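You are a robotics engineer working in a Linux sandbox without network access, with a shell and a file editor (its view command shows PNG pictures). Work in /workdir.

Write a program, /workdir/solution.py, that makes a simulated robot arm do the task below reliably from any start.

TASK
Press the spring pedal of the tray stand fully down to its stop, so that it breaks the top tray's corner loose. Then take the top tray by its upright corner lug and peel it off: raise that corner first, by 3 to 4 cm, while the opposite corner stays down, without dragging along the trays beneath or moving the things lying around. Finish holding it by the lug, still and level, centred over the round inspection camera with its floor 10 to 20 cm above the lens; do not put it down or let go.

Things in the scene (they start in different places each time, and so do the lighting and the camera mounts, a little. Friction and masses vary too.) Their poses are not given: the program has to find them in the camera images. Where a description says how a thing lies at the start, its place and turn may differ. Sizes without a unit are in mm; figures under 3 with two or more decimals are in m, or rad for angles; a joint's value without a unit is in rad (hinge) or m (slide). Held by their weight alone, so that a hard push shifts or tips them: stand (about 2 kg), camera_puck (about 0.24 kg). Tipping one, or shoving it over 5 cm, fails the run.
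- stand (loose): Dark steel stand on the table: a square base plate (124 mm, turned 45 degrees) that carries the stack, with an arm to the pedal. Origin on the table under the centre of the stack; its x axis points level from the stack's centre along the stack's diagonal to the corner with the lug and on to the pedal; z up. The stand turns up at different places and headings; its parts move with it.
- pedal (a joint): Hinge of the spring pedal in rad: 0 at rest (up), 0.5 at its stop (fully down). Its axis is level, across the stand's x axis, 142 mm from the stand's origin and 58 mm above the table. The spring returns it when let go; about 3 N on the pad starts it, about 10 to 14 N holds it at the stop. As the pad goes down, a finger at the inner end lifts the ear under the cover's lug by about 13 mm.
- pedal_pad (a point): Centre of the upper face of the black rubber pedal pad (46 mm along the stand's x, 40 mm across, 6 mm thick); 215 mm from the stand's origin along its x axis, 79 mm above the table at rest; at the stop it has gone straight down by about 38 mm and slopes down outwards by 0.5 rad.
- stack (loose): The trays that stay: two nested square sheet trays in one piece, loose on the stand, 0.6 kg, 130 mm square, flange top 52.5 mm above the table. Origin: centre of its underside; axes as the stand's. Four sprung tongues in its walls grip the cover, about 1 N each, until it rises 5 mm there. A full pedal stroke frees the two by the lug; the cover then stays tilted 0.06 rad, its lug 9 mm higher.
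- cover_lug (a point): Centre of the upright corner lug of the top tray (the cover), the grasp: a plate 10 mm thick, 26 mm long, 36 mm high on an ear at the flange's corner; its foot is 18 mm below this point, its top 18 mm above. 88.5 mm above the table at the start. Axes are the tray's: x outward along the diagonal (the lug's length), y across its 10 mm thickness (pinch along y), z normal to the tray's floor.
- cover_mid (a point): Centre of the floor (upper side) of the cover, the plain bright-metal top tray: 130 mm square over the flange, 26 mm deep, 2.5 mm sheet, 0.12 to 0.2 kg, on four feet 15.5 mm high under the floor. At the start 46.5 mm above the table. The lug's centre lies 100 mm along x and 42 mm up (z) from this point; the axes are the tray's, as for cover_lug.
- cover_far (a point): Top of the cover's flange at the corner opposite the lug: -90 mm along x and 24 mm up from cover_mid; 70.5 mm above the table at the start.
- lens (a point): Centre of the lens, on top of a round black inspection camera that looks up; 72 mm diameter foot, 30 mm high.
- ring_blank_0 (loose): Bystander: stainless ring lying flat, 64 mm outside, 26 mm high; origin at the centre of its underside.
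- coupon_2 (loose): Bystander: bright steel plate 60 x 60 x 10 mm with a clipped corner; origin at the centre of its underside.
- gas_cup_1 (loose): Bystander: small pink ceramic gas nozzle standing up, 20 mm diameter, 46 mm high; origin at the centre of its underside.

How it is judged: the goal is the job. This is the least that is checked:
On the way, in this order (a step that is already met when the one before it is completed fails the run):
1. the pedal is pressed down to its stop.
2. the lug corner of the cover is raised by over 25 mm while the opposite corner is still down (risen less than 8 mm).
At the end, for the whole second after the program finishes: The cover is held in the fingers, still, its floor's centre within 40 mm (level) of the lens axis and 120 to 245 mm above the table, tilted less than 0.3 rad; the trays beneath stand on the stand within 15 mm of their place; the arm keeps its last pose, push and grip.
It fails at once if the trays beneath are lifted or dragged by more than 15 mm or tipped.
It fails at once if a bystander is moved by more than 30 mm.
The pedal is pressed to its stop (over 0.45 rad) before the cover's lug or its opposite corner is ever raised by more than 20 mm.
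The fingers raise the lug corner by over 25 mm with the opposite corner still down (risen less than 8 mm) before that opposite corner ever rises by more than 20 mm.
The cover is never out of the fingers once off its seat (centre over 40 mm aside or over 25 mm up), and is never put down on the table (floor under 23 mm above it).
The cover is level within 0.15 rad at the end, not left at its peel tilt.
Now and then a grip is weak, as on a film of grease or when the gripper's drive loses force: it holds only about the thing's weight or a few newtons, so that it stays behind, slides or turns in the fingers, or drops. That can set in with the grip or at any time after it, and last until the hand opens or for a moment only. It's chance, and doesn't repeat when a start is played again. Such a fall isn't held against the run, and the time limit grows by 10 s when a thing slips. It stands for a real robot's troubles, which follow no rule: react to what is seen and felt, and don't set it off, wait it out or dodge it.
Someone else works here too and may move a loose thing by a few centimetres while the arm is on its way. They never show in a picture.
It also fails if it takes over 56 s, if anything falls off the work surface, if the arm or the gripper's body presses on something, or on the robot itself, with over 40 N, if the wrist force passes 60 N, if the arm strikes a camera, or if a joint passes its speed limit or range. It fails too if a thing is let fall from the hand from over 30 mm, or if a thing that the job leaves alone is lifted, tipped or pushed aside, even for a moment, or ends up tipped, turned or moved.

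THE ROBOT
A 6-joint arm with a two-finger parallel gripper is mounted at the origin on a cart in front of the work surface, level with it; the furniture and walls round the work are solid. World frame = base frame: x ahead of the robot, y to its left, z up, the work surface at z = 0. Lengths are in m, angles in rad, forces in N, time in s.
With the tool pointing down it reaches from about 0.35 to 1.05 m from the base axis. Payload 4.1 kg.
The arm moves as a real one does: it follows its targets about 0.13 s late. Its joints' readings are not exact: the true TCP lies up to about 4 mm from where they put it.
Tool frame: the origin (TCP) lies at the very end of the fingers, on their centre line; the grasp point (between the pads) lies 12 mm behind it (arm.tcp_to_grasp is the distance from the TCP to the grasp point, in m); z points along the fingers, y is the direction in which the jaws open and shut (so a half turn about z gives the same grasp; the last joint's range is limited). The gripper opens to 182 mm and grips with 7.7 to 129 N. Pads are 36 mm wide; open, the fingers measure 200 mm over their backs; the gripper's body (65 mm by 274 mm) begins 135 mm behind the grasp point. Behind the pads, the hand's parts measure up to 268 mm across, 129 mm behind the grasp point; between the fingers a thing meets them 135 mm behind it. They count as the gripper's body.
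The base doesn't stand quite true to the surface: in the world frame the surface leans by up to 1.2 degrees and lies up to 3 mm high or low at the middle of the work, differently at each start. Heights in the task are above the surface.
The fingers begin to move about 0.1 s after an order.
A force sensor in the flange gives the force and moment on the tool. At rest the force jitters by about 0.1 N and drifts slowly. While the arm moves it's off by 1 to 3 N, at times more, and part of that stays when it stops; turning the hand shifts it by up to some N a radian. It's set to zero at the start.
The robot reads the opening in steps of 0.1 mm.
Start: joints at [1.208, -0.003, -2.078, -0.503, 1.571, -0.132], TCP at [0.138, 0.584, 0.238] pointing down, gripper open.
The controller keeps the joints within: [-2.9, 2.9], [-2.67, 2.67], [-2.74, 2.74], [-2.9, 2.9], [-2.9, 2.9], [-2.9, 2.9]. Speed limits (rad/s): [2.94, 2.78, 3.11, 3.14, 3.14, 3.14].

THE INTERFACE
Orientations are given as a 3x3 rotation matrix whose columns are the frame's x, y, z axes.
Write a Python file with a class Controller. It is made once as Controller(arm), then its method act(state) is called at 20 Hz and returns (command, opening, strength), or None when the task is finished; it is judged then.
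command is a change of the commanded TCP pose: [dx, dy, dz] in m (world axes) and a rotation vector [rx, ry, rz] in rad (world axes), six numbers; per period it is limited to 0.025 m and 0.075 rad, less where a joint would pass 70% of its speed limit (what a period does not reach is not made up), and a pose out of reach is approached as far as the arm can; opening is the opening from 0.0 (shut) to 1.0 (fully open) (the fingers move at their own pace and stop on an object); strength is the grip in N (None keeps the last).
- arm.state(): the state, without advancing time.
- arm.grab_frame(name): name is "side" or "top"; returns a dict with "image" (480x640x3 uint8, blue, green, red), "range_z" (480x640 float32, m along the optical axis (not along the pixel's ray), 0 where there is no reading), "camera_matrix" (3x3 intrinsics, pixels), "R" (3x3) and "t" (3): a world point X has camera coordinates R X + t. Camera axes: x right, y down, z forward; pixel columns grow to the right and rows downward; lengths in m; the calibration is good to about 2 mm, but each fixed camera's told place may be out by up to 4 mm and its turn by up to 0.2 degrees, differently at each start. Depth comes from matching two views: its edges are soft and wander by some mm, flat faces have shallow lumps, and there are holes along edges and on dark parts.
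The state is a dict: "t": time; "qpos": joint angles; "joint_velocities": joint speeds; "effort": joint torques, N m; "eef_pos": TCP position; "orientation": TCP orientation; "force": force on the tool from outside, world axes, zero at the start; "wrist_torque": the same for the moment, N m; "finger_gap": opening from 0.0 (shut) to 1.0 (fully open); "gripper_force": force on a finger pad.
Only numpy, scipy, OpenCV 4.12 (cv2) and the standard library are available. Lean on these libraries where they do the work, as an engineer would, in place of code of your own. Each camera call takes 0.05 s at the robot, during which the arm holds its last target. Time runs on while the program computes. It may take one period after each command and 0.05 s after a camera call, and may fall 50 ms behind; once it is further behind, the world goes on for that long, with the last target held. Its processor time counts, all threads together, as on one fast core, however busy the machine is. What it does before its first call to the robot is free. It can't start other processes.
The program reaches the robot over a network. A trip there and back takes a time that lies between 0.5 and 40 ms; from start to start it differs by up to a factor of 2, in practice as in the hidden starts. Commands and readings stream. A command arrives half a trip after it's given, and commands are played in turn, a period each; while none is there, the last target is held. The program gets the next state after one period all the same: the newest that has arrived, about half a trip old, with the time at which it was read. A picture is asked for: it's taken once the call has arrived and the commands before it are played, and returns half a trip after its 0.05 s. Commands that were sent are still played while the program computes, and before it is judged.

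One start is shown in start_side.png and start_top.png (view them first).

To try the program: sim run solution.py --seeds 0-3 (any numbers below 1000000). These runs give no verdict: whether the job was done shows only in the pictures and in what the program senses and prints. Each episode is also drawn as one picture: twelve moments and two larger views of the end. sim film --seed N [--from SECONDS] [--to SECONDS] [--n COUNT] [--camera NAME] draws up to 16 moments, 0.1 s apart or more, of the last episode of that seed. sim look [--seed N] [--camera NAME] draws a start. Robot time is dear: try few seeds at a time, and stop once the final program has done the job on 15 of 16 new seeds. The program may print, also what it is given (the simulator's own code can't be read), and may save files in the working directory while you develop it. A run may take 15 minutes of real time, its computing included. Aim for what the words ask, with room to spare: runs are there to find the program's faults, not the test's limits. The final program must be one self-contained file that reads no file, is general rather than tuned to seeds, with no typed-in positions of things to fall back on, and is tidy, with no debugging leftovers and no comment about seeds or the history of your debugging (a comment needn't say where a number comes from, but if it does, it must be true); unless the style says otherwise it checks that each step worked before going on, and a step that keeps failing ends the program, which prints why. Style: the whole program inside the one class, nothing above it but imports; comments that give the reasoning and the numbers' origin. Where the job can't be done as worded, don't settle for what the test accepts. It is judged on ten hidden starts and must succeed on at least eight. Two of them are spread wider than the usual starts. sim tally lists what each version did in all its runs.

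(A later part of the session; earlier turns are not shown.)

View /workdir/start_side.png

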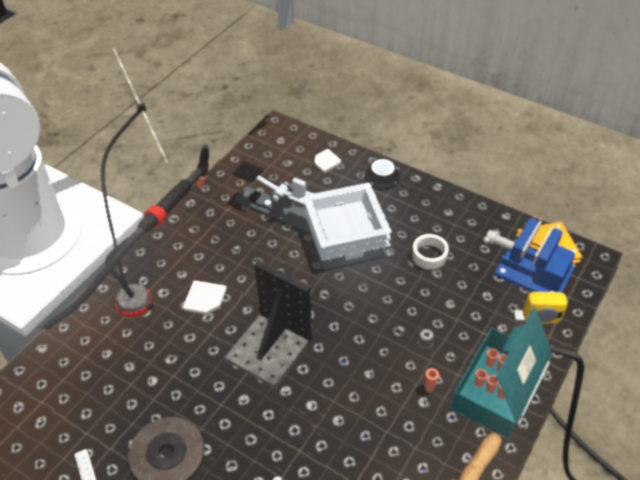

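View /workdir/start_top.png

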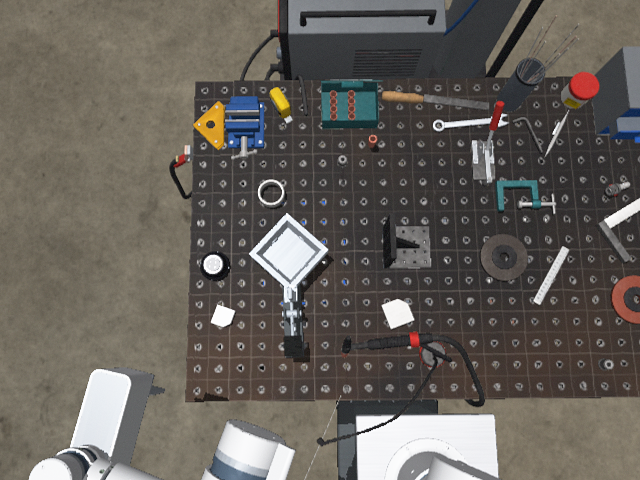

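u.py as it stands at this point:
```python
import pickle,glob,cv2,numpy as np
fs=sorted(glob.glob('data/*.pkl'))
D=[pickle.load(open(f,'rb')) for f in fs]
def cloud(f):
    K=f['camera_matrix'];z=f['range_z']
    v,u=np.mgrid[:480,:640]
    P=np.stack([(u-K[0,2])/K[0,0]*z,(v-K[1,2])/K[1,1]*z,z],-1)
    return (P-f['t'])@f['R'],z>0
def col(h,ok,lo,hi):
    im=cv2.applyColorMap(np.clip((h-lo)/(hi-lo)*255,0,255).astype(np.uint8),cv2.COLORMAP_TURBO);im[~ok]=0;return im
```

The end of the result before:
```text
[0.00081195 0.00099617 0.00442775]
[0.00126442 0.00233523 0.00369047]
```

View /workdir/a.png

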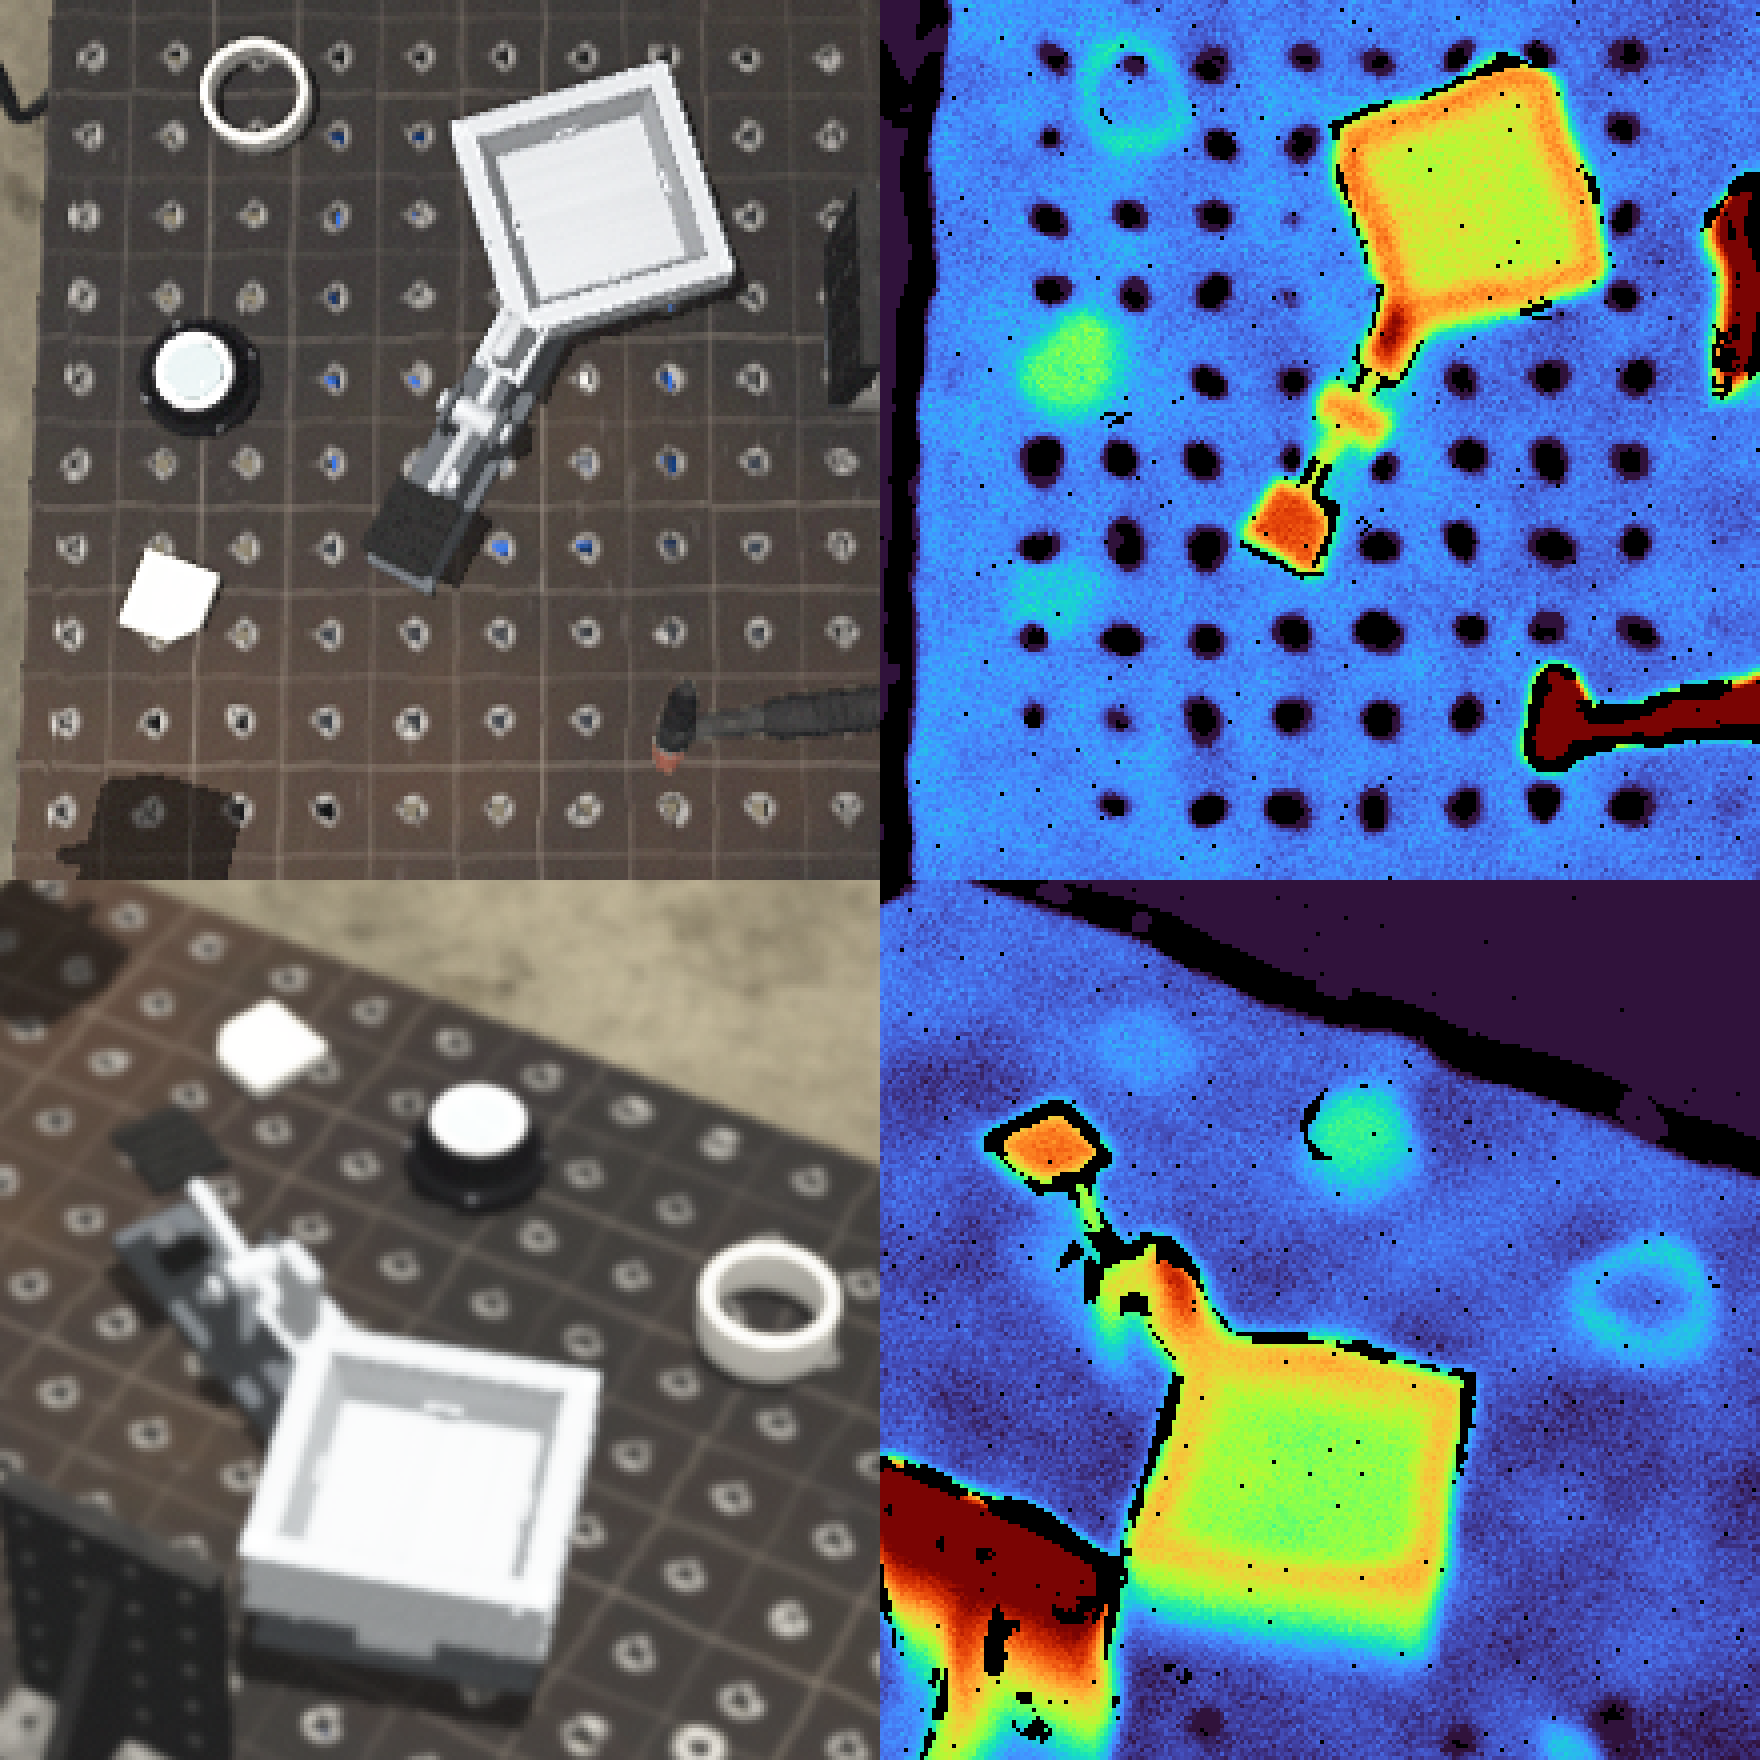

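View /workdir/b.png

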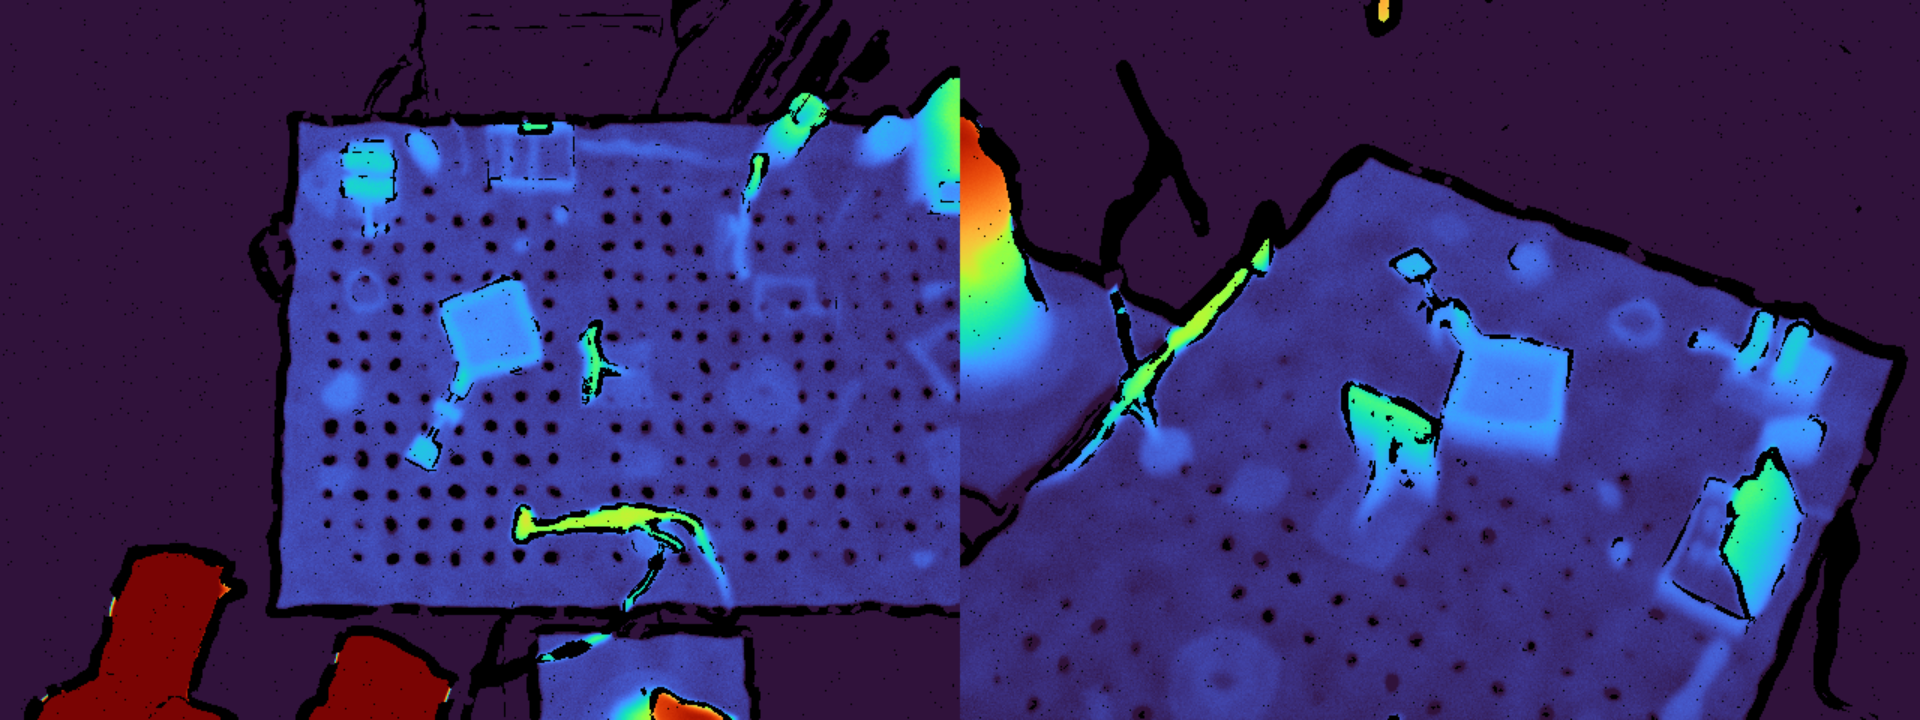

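```bash
cd /workdir; cat > v3.py <<'E'
from u import *
def hm(d,names):
    H=np.full((450,450),-1.)
    for n in names:
      for f in d[n]:
        P,ok=cloud(f);P=P[ok]
        i=((0.95-P[:,0])/.002).astype(int);j=((0.75-P[:,1])/.002).astype(int)
        k=(i>=0)&(i<450)&(j>=0)&(j<450)
        np.maximum.at(H,(i[k],j[k]),P[k,2])
    im=col(H,H>-.03,0,.4)
    im=cv2.resize(im,None,fx=2,fy=2,interpolation=cv2.INTER_NEAREST)
    for x in np.arange(.1,.95,.1):
        r=int((.95-x)*1000);cv2.line(im,(0,r),(900,r),(255,255,255),1);cv2.putText(im,'%.1f'%x,(0,r),0,.5,(255,255,255))
    for y in np.arange(-.1,.75,.1):
        r=int((.75-y)*1000);cv2.line(im,(r,0),(r,900),(255,255,255),1);cv2.putText(im,'%.1f'%y,(r,15),0,.5,(255,255,255))
    return im
cv2.imwrite('a.png',np.hstack([hm(D[9],['top','side']),hm(D[6],['top','side'])]))
for d in D[:4]:
    P,ok=cloud(d['top'][0]);P=P[ok]
    for nm,b in(('torch',(.3,.45,.1,.25)),('plate',(.5,.7,0,.14))):
        q=P[(P[:,0]>b[0])&(P[:,0]<b[1])&(P[:,1]>b[2])&(P[:,1]<b[3])&(P[:,2]>.13)]
        print(nm,q.min(0).round(3),q.max(0).round(3))
# triangulate wire
def ray(f,u,v):
    K=f['camera_matrix'];return -f['R'].T@f['t'],f['R'].T@np.linalg.solve(K,[u,v,1])
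cv2.imwrite('b.png',cv2.resize(np.hstack([D[0]['top'][0]['image'],D[0]['side'][0]['image']]),None,fx=1.5,fy=1.5))
E
python3 v3.py
```

View /workdir/a.png

View /workdir/b.png

```text
torch [0.301 0.1   0.131] [0.335 0.194 0.228]
plate [0.5   0.069 0.13 ] [0.594 0.088 0.16 ]
torch [0.3   0.1   0.134] [0.329 0.2   0.222]
plate [0.5   0.078 0.13 ] [0.589 0.091 0.149]
torch [0.3   0.1   0.132] [0.322 0.192 0.224]
plate [0.501 0.072 0.13 ] [0.595 0.086 0.153]
torch [0.3   0.1   0.133] [0.321 0.188 0.217]
plate [0.501 0.063 0.13 ] [0.587 0.084 0.153]
```

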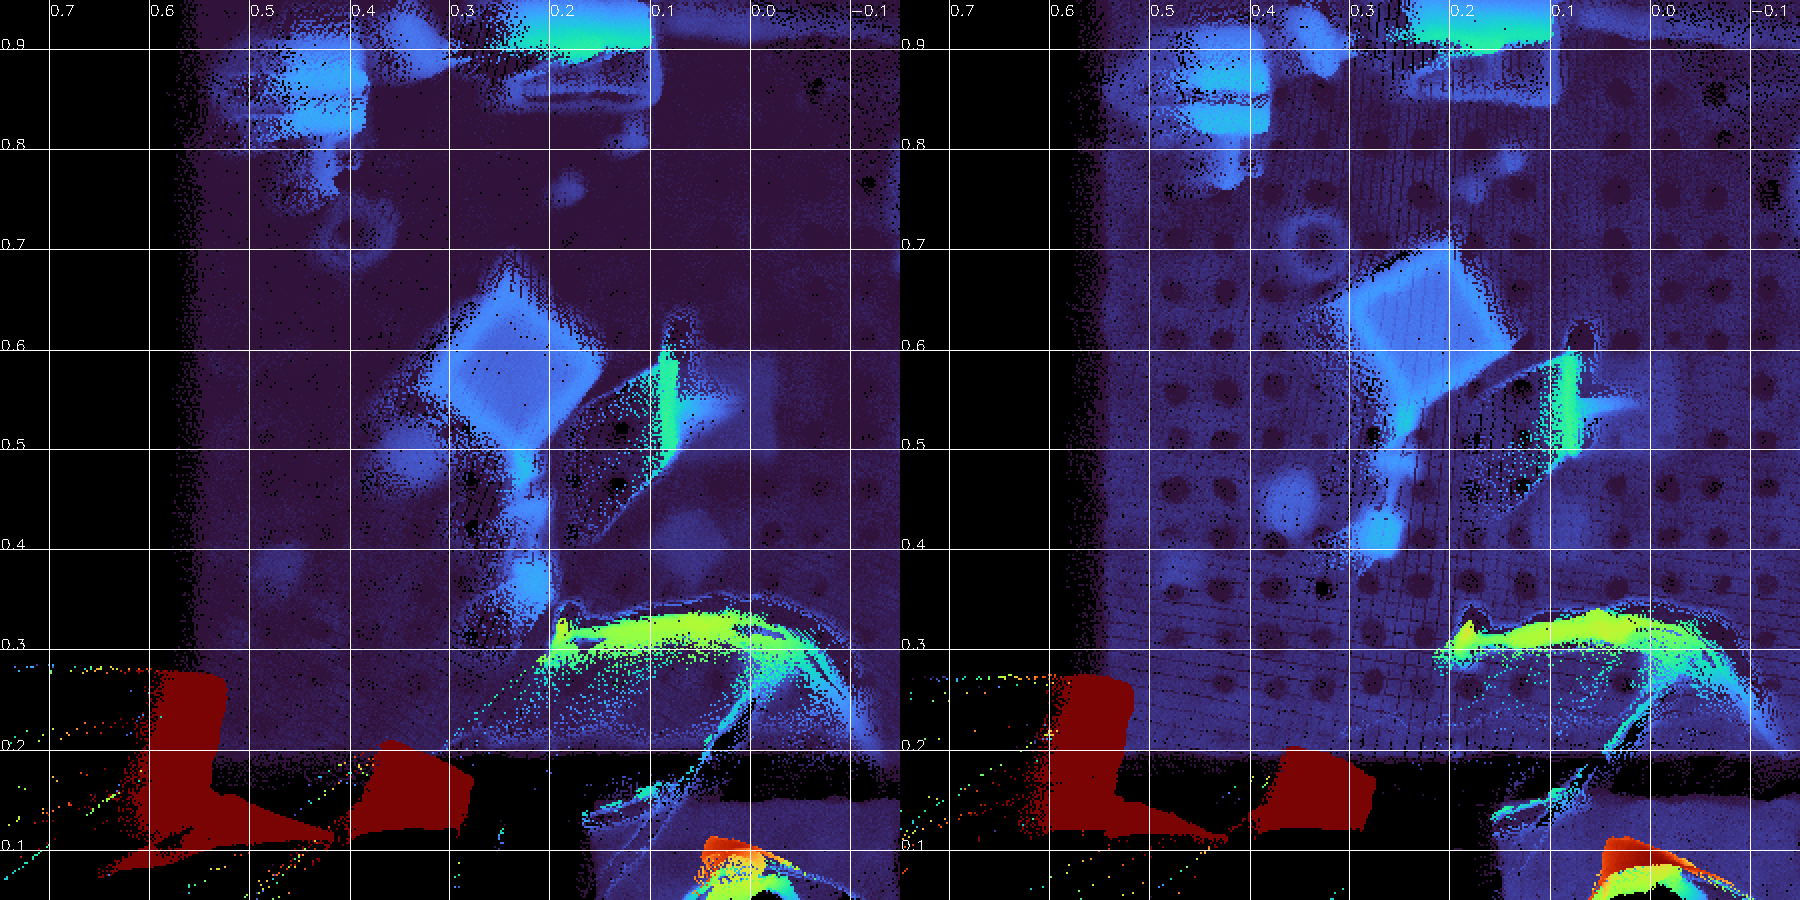

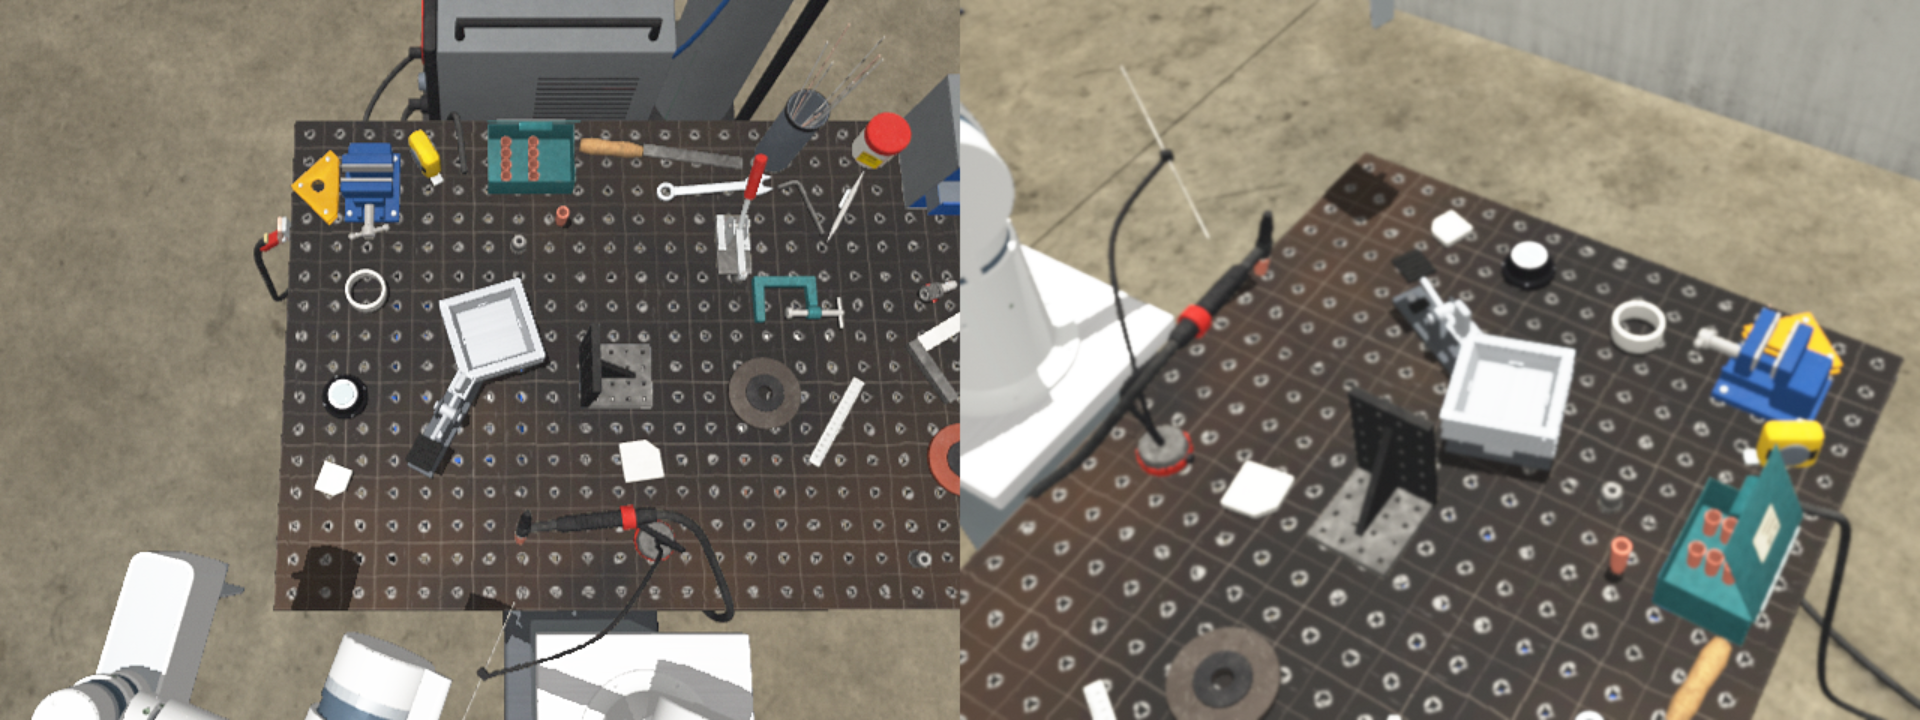

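```bash
cd /workdir; cat > p1.py <<'E'
from u import *
import time
from scipy.optimize import least_squares
from scipy.ndimage import map_coordinates
from scipy.spatial.transform import Rotation as Ro
def plane(f):
    P,ok=cloud(f);P=P[::3,::3][ok[::3,::3]]
    P=P[(abs(P[:,2])<.03)&(P[:,0]>.25)&(P[:,0]<.85)&(P[:,1]>-.2)&(P[:,1]<.52)]
    A=np.c_[P[:,:2],np.ones(len(P))];k=np.ones(len(P),bool)
    for tol in(.015,.01,.007,.007,.007):
        c=np.linalg.lstsq(A[k],P[k,2],rcond=None)[0];k=abs(A@c-P[:,2])<tol
    return c
def proj(f,X):
    c=X@f['R'].T+f['t'];K=f['camera_matrix'];return c[...,:2]/c[...,2:]*K[0,0]+K[:2,2]
def coarse(f,c):
    P,ok=cloud(f);P=P[ok];h=P[:,2]-P[:,:2]@c[:2]-c[2]
    g=.004;N=200;o=np.array([.15,-.15])
    ij=((P[:,:2]-o)/g).astype(int);k=((ij>=0)&(ij<N)).all(1)
    idx=ij[k,0]*N+ij[k,1];n=np.bincount(idx,minlength=N*N);H=(np.bincount(idx,np.clip(h[k],0,.12),N*N)/np.maximum(n,1)).reshape(N,N).astype(np.float32)
    M=((H>.04)&(H<.11)).astype(np.float32)
    best=(-9,)
    a=np.arange(-62,63)*g;X,Y=np.meshgrid(a,a,indexing='ij')
    for yaw in np.radians(np.arange(0,360,4)):
        x=X*np.cos(yaw)+Y*np.sin(yaw);y=-X*np.sin(yaw)+Y*np.cos(yaw)
        d=abs(x)+abs(y)
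        T=np.where(d<.092,1,np.where(d<.115,-1,0)).astype(np.float32)
        T[(x>.07)&(x<.16)&(abs(y)<.012)]=1
        T[(abs(x-.215)<.023)&(abs(y)<.02)]=1
        S=cv2.filter2D(M,-1,T,borderType=cv2.BORDER_CONSTANT)/T[T>0].sum()
        i,j=np.unravel_index(S.argmax(),S.shape)
        if S[i,j]>best[0]:best=(S[i,j],o[0]+(i+.5)*g,o[1]+(j+.5)*g,yaw)
    return best
def frame(p,c):
    n=np.array([-c[0],-c[1],1]);n/=np.linalg.norm(n)
    x=np.array([np.cos(p[2]),np.sin(p[2]),0]);x-=n*(x@n);x/=np.linalg.norm(x)
    return np.c_[x,np.cross(n,x),n],np.array([p[0],p[1],c@[p[0],p[1],1]])
def refine(f,p,c):
    g=cv2.GaussianBlur(f['image'].mean(2).astype(np.float32),(0,0),.6)
    r=.0919;C=np.array([[r,0],[0,r],[-r,0],[0,-r],[r,0]])
    pts=[];nr=[]
    for a,b in zip(C[:-1],C[1:]):
        for s in np.linspace(.15,.85,15):
            pts.append([*(a+(b-a)*s),.0705]);m=(a+b);nr.append([*m/np.linalg.norm(m),0])
    pts=np.array(pts);nr=np.array(nr)
    for w in(5,3,2):
        R,t=frame(p,c);u=proj(f,pts@R.T+t);v=proj(f,(pts+.001*nr)@R.T+t)-u;v/=np.linalg.norm(v,axis=1)[:,None]
        s=np.arange(-w,w+.01,.1);q=u[:,None]+s[None,:,None]*v[:,None]
        S=lambda q:map_coordinates(g,[q[...,1],q[...,0]],order=1)
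        d=S(q-.7*v[:,None])-S(q+.7*v[:,None]);e=u+s[d.argmax(1)][:,None]*v
        def res(p):
            R,t=frame(p,c);return((proj(f,pts@R.T+t)-e)*v).sum(1)
        o=least_squares(res,p,loss='soft_l1',f_scale=.3);p=o.x
    return p,o.fun.reshape(4,-1).mean(1)
if __name__=='__main__':
  acc={}
  for d in D:
    f=d['top'][0];c=plane(f);cs=plane(d['side'][0]);b=coarse(f,c);p,r=refine(f,np.array(b[1:]),c);p2,r2=refine(d['side'][0],p,cs)
    print(np.round(c,4),np.round(cs,4),np.round(b,3),p.round(4),r.round(2),((p2-p)*1000).round(1),r2.round(2))
    for n,pp,cc in(('top',p,c),('side',p2,cs)):
      R,t=frame(pp,cc);X,Y=np.meshgrid(np.arange(-.11,.26,.0004),np.arange(.11,-.11,-.0004))
      for z in(.0705,.0465):
        u=proj(d[n][0],np.stack([X,Y,X*0+z],-1)@R.T+t).astype(np.float32)
        acc.setdefault((n,z),[]).append(cv2.remap(d[n][0]['image'],u[...,0],u[...,1],cv2.INTER_CUBIC))
  cv2.imwrite('a.png',np.vstack([np.hstack([np.mean(acc[n,z],0) for z in(.0705,.0465)]) for n in('top','side')]))
E
python3 p1.py
```

View /workdir/a.png

```text
[-0.0001  0.011   0.0062] [-0.004   0.0127 -0.0009] [0.903 0.612 0.224 2.653] [0.6053 0.2266 2.65  ] [-0.27 -0.36 -0.2  -0.38] [-2.2  3.7 -3.4] [-1.8  -0.42 -1.01 -1.3 ]
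[-0.0178  0.0025  0.0069] [-0.0174 -0.0014  0.0072] [0.921 0.576 0.344 3.351] [0.5699 0.3423 3.3525] [-1.51 -0.43 -0.58 -0.47] [ 5.4 -4.7  4.1] [-0.59 -0.51 -0.74 -1.04]
[ 0.0038  0.0145 -0.002 ] [ 0.0057  0.0191 -0.0093] [0.911 0.6   0.216 2.723] [0.5959 0.2167 2.709 ] [-0.3  -0.49 -0.29 -0.55] [ 2.5  1.1 -3.1] [-1.99 -0.4  -1.05 -1.61]
[ 0.0162  0.0032 -0.0075] [ 0.0205  0.0032 -0.0147] [0.898 0.56  0.26  3.072] [0.5551 0.2614 3.0793] [-0.46 -0.26 -0.27 -0.41] [ 4.9 -0.2 -4. ] [-0.93 -0.47 -1.16 -1.13]
[-0.0134 -0.0037  0.0019] [-0.0127 -0.001   0.0097] [0.894 0.588 0.276 2.723] [0.5856 0.2725 2.6963] [-0.37 -0.32 -0.38 -0.32] [ 2.1 -2.9  1. ] [-1.19 -0.41 -0.78 -1.05]
[-0.0032  0.0176 -0.0094] [-0.0017  0.0187 -0.0034] [0.898 0.532 0.248 2.862] [0.5254 0.2463 2.8502] [-0.9  -0.44 -1.66 -0.44] [ 2.1 -0.6 -3.1] [-1.42 -0.43 -1.07 -1.52]
[-0.0124  0.0018  0.0161] [-0.0108  0.0034  0.0037] [0.886 0.628 0.22  2.932] [0.6207 0.2226 2.9239] [-0.61 -0.23 -0.17 -0.34] [ 4.   5.5 -3.5] [-0.88 -0.44 -0.97 -1.1 ]
[ 0.0129  0.0159 -0.0082] [ 0.0081  0.0188 -0.0107] [0.89  0.544 0.264 2.793] [0.5408 0.2636 2.8075] [-0.53 -0.27 -0.3  -0.26] [-3.9  0.8 -0.9] [-1.17 -0.45 -0.95 -1.49]
[-0.008  -0.0005  0.0085] [-0.0084 -0.003   0.0069] [0.9   0.592 0.248 3.211] [0.5824 0.2504 3.2237] [-0.57 -1.67 -0.45 -0.93] [ 7.  -8.5  6.1] [-0.81 -0.44 -1.38 -1.49]
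[-0.0128 -0.0078  0.0078] [-0.015  -0.0024  0.006 ] [0.886 0.588 0.236 3.211] [0.5826 0.234  3.2222] [-0.47 -0.14 -0.56 -0.18] [-8.9  1.8  8.3] [-0.64 -0.45 -0.88 -0.91]
[-0.0137  0.0099 -0.0022] [-0.0153  0.0102  0.0125] [0.882 0.628 0.212 2.723] [0.6165 0.2092 2.7491] [-0.97 -0.46 -2.41 -0.55] [2.8 2.  0.8] [-0.69 -0.39 -0.6  -0.91]
[ 0.0055 -0.0084 -0.007 ] [ 0.007  -0.0031 -0.0045] [0.901 0.56  0.284 2.653] [0.5579 0.2832 2.6606] [-0.57 -0.27 -0.36 -0.29] [8.1 1.2 4.7] [-1.87 -0.34 -1.17 -0.6 ]
[ 0.0134 -0.0084 -0.0054] [ 0.0103 -0.0088 -0.0098] [0.891 0.532 0.324 2.793] [0.5274 0.3218 2.7723] [-1.29 -0.22 -0.41 -0.24] [-6.1  2.4 -3.3] [-1.62 -0.44 -1.04 -1.64]
[-0.0107  0.0059  0.0051] [-0.0143  0.0071  0.0094] [0.893 0.584 0.32  2.793] [0.5783 0.3197 2.8344] [-1.82 -0.27 -0.65 -0.28] [-3.  -2.   0.8] [-1.25 -0.43 -1.11 -1.73]
[ 0.0091 -0.0083 -0.005 ] [ 0.0085 -0.0063 -0.008 ] [0.902 0.616 0.284 3.281] [0.6062 0.2811 3.2846] [-0.94 -1.91 -1.72 -0.9 ] [ 5.7 -4.9 15.8] [-0.87 -0.7  -0.38 -1.53]
[-0.      0.0172 -0.0089] [ 0.0002  0.0172 -0.0041] [0.893 0.584 0.212 2.653] [0.58   0.2162 2.6765] [-1.32 -0.32 -0.32 -0.3 ] [ 1.9 -4.  -5. ] [-1.67 -0.42 -1.11 -1.49]
[ WARN:0@21.906] global loadsave.cpp:1063 imwrite_ Unsupported depth image for selected encoder is fallbacked to CV_8U.
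```

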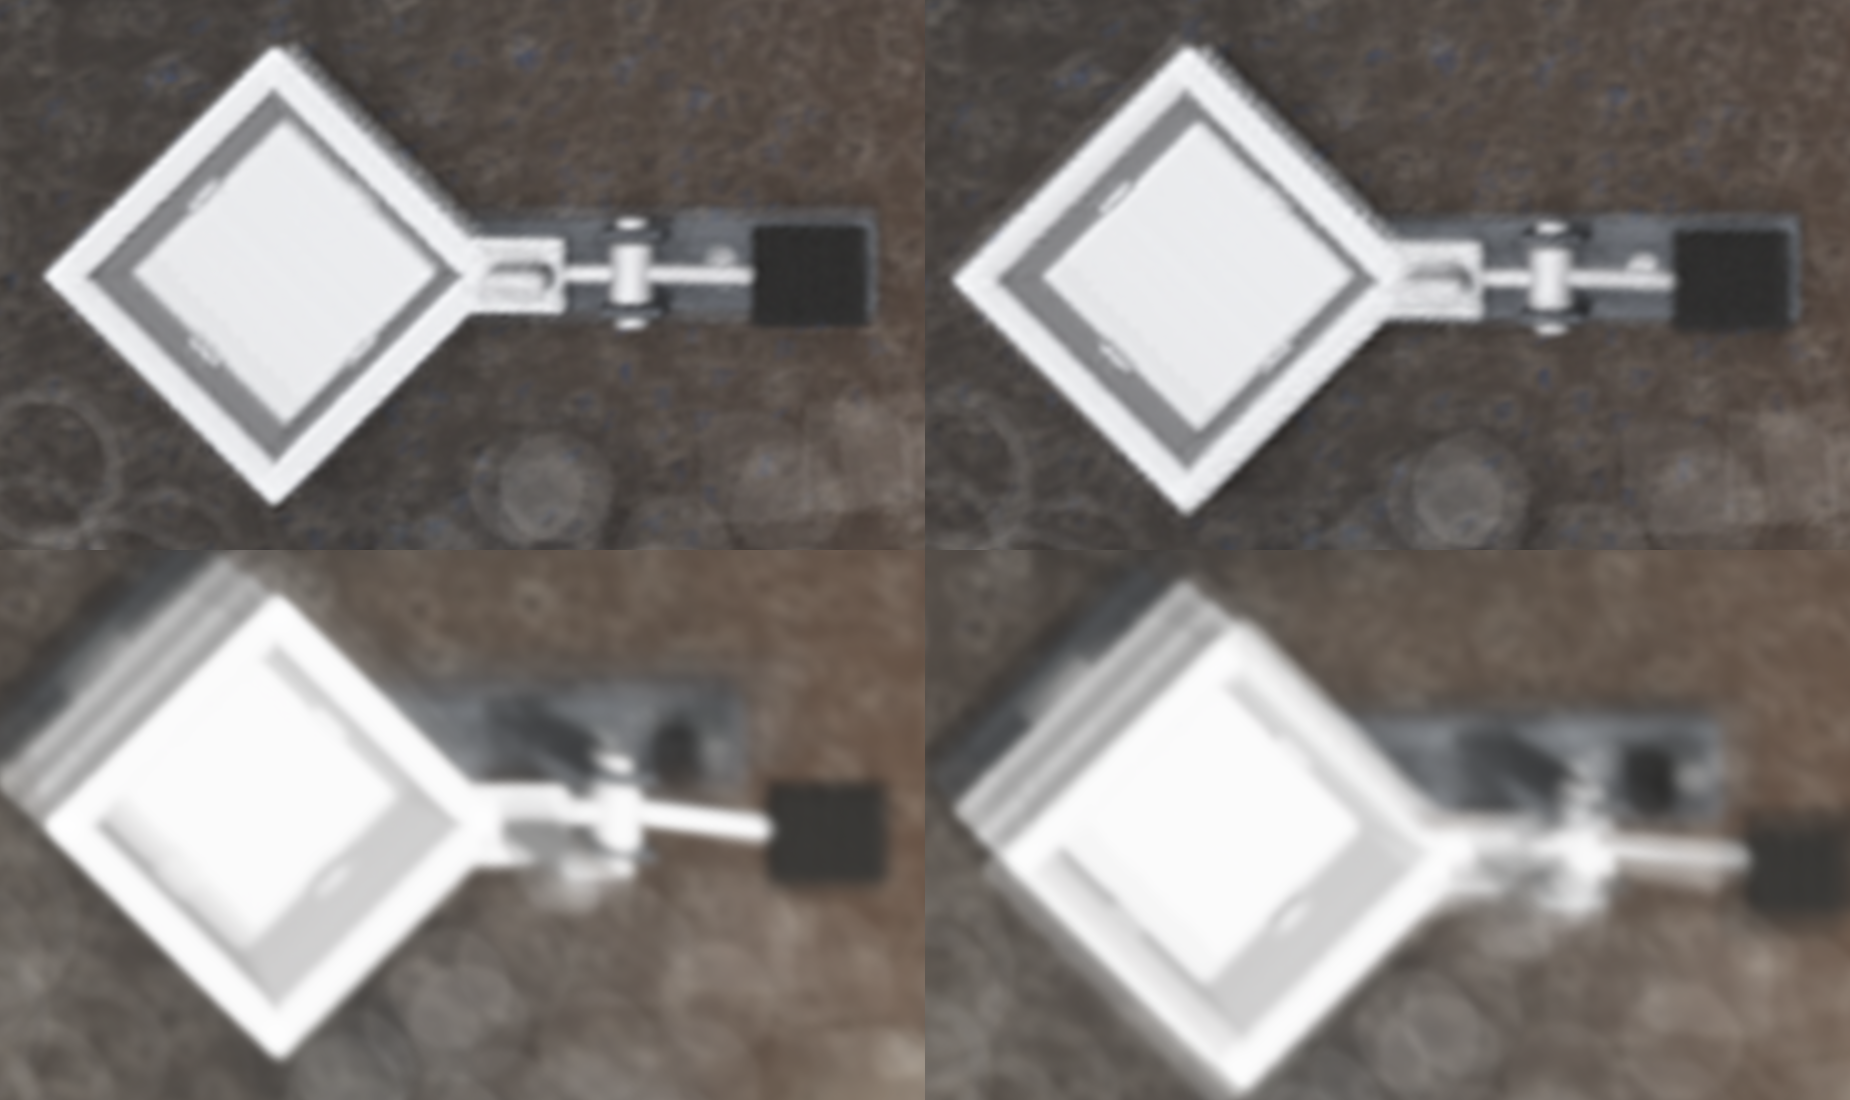

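```bash
cd /workdir; mkdir -p log; cat > proto.py <<'E'
import sys; sys.path.insert(0,'/workdir')
import numpy as np, cv2, pickle, os
from scipy.spatial.transform import Rotation as Ro
from scipy.optimize import least_squares
from scipy.ndimage import map_coordinates
E
sed -n '/^def cloud/,/^def col/p' u.py | head -n -1 >> proto.py
sed -n '/^def plane/,/^if __name__/p' p1.py | head -n -1 >> proto.py
cat >> proto.py <<'E'
def TF(p=(0,0,0),r=(0,0,0)):
    T=np.eye(4);T[:3,:3]=Ro.from_rotvec(r).as_matrix();T[:3,3]=p;return T
inv=np.linalg.inv
class Controller:
    def __init__(s,arm):
        s.arm=arm;s.st=arm.state();s.cmd=s.pose();s.op=1.;s.N=20;s.log=[];s.fr=[];s.ph='';s.g=s.run()
    def pose(s):
        T=np.eye(4);T[:3,:3]=s.st['orientation'];T[:3,3]=s.st['eef_pos'];return T
    def act(s,st):
        s.st=st;s.log.append((s.ph,st,s.cmd.copy(),s.op))
        try:T=next(s.g)
        except StopIteration:
            pickle.dump((s.log,s.fr,s.S),open('/workdir/log/p%d.pkl'%len(os.listdir('/workdir/log')),'wb'));return None
        d=np.r_[T[:3,3]-s.cmd[:3,3],Ro.from_matrix(T[:3,:3]@s.cmd[:3,:3].T).as_rotvec()];s.cmd=T
        return d,s.op,s.N
    def look(s):
        f=[s.arm.grab_frame(n) for n in('top','side')];s.fr.append((s.ph,s.pose(),f));return f
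    def hold(s,t):
        for _ in range(round(t*20)):yield s.cmd
    def move(s,T,v=.3,w=.8):
        A=s.cmd;d=T[:3,3]-A[:3,3];r=Ro.from_matrix(T[:3,:3]@A[:3,:3].T).as_rotvec()
        n=int(max(np.linalg.norm(d)/v,np.linalg.norm(r)/w,.25)*1.57*20)
        for i in range(1,n+1):
            a=.5-.5*np.cos(np.pi*i/n);B=np.eye(4);B[:3,:3]=Ro.from_rotvec(a*r).as_matrix()@A[:3,:3];B[:3,3]=A[:3,3]+a*d;yield B
    def run(s):
        f=s.look()[0];c=plane(f);c[2]=-c[:2]@[.55,.25];b=coarse(f,c);p,_=refine(f,np.array(b[1:]),c);R,t=frame(p,c)
        S=np.eye(4);S[:3,:3]=R;S[:3,3]=t;s.S=S;print(p)
        DOWN=TF(r=(0,np.pi,0))
        P=S@TF((.213,0,.079),(0,-.25,0))@TF((.018,0,0))@DOWN
        s.op=0;s.ph='go'
        yield from s.move(P@TF((0,0,-.18)))
        yield from s.move(TF((0,0,.02))@P)
        yield from s.hold(.5);s.ph='hover';s.look();yield from s.hold(.2);f0=s.st['force'];s.ph='press'
        while s.st['force'][2]-f0[2]<22 and s.cmd[2,3]>P[2,3]-.05:
            yield TF((0,0,-.001 if s.cmd[2,3]>P[2,3]-.028 else -.0004))@s.cmd
        yield from s.hold(.4);s.look();s.ph='up'
        yield from s.move(TF((0,0,.02))@P,.1)
        C=S@TF((-.055,0,.0285),(0,-.06,0))@TF((.055,0,.018))
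        G=C@TF((.1,0,.042-.0115+.003))@DOWN
        yield from s.move(P@TF((0,0,-.08)));s.op=.045/.182
        yield from s.move(G@TF((0,0,-.05)));yield from s.hold(.4);s.ph='over';s.look()
        yield from s.move(G,.08);yield from s.hold(.5);s.ph='close';f0=s.st['force']
        while s.op>.008/.182:
            s.op-=.001/.182;yield s.cmd
            fy=(s.st['force']-f0)@G[:3,1]
            if abs(fy)>1:
                off=np.sign(fy)*(s.st['finger_gap']*.182-.01)/2;print('off',off,fy);s.op=s.st['finger_gap']
                yield from s.move(G@TF((0,off,0)));yield from s.hold(.2);break
        s.op=0;s.N=100;s.ph='grip';yield from s.hold(.8);s.look();s.ph='peel'
        H=inv(G)@C;C=s.cmd@H;Pv=C@TF((-.065,0,0))
        for a in np.linspace(0,.155,30):yield Pv@TF(r=(0,-a,0))@inv(Pv)@C@inv(H)
        yield from s.hold(.4);s.look();s.ph='lift'
        yield from s.move(TF((0,0,.03))@s.cmd,.06);yield from s.hold(.3);s.look()
        C=S@TF((0,0,.12));yield from s.move(C@inv(H),.1);yield from s.hold(.3);s.look();s.ph='carry'
        yield from s.move(TF((-.06,.14,.055))@s.cmd,.15);yield from s.hold(1);s.look()
E
sim run proto.py --seeds 0; ls pics log
```

```text
seed 0: ran (25.4 s, 1.41 s of it while the program computed)
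  peaks (forces smoothed over 0.04 s; joint_speed as a share of its limit): {'wrist_N': 29.47, 'joint_speed': 0.28}
  printed:
    [0.607412   0.2264161  2.64923063]
seed 0 drawn, picture: /workdir/pics/film_17_0.png
1 run
log:
p0.pkl

pics:
film_17_0.png
```

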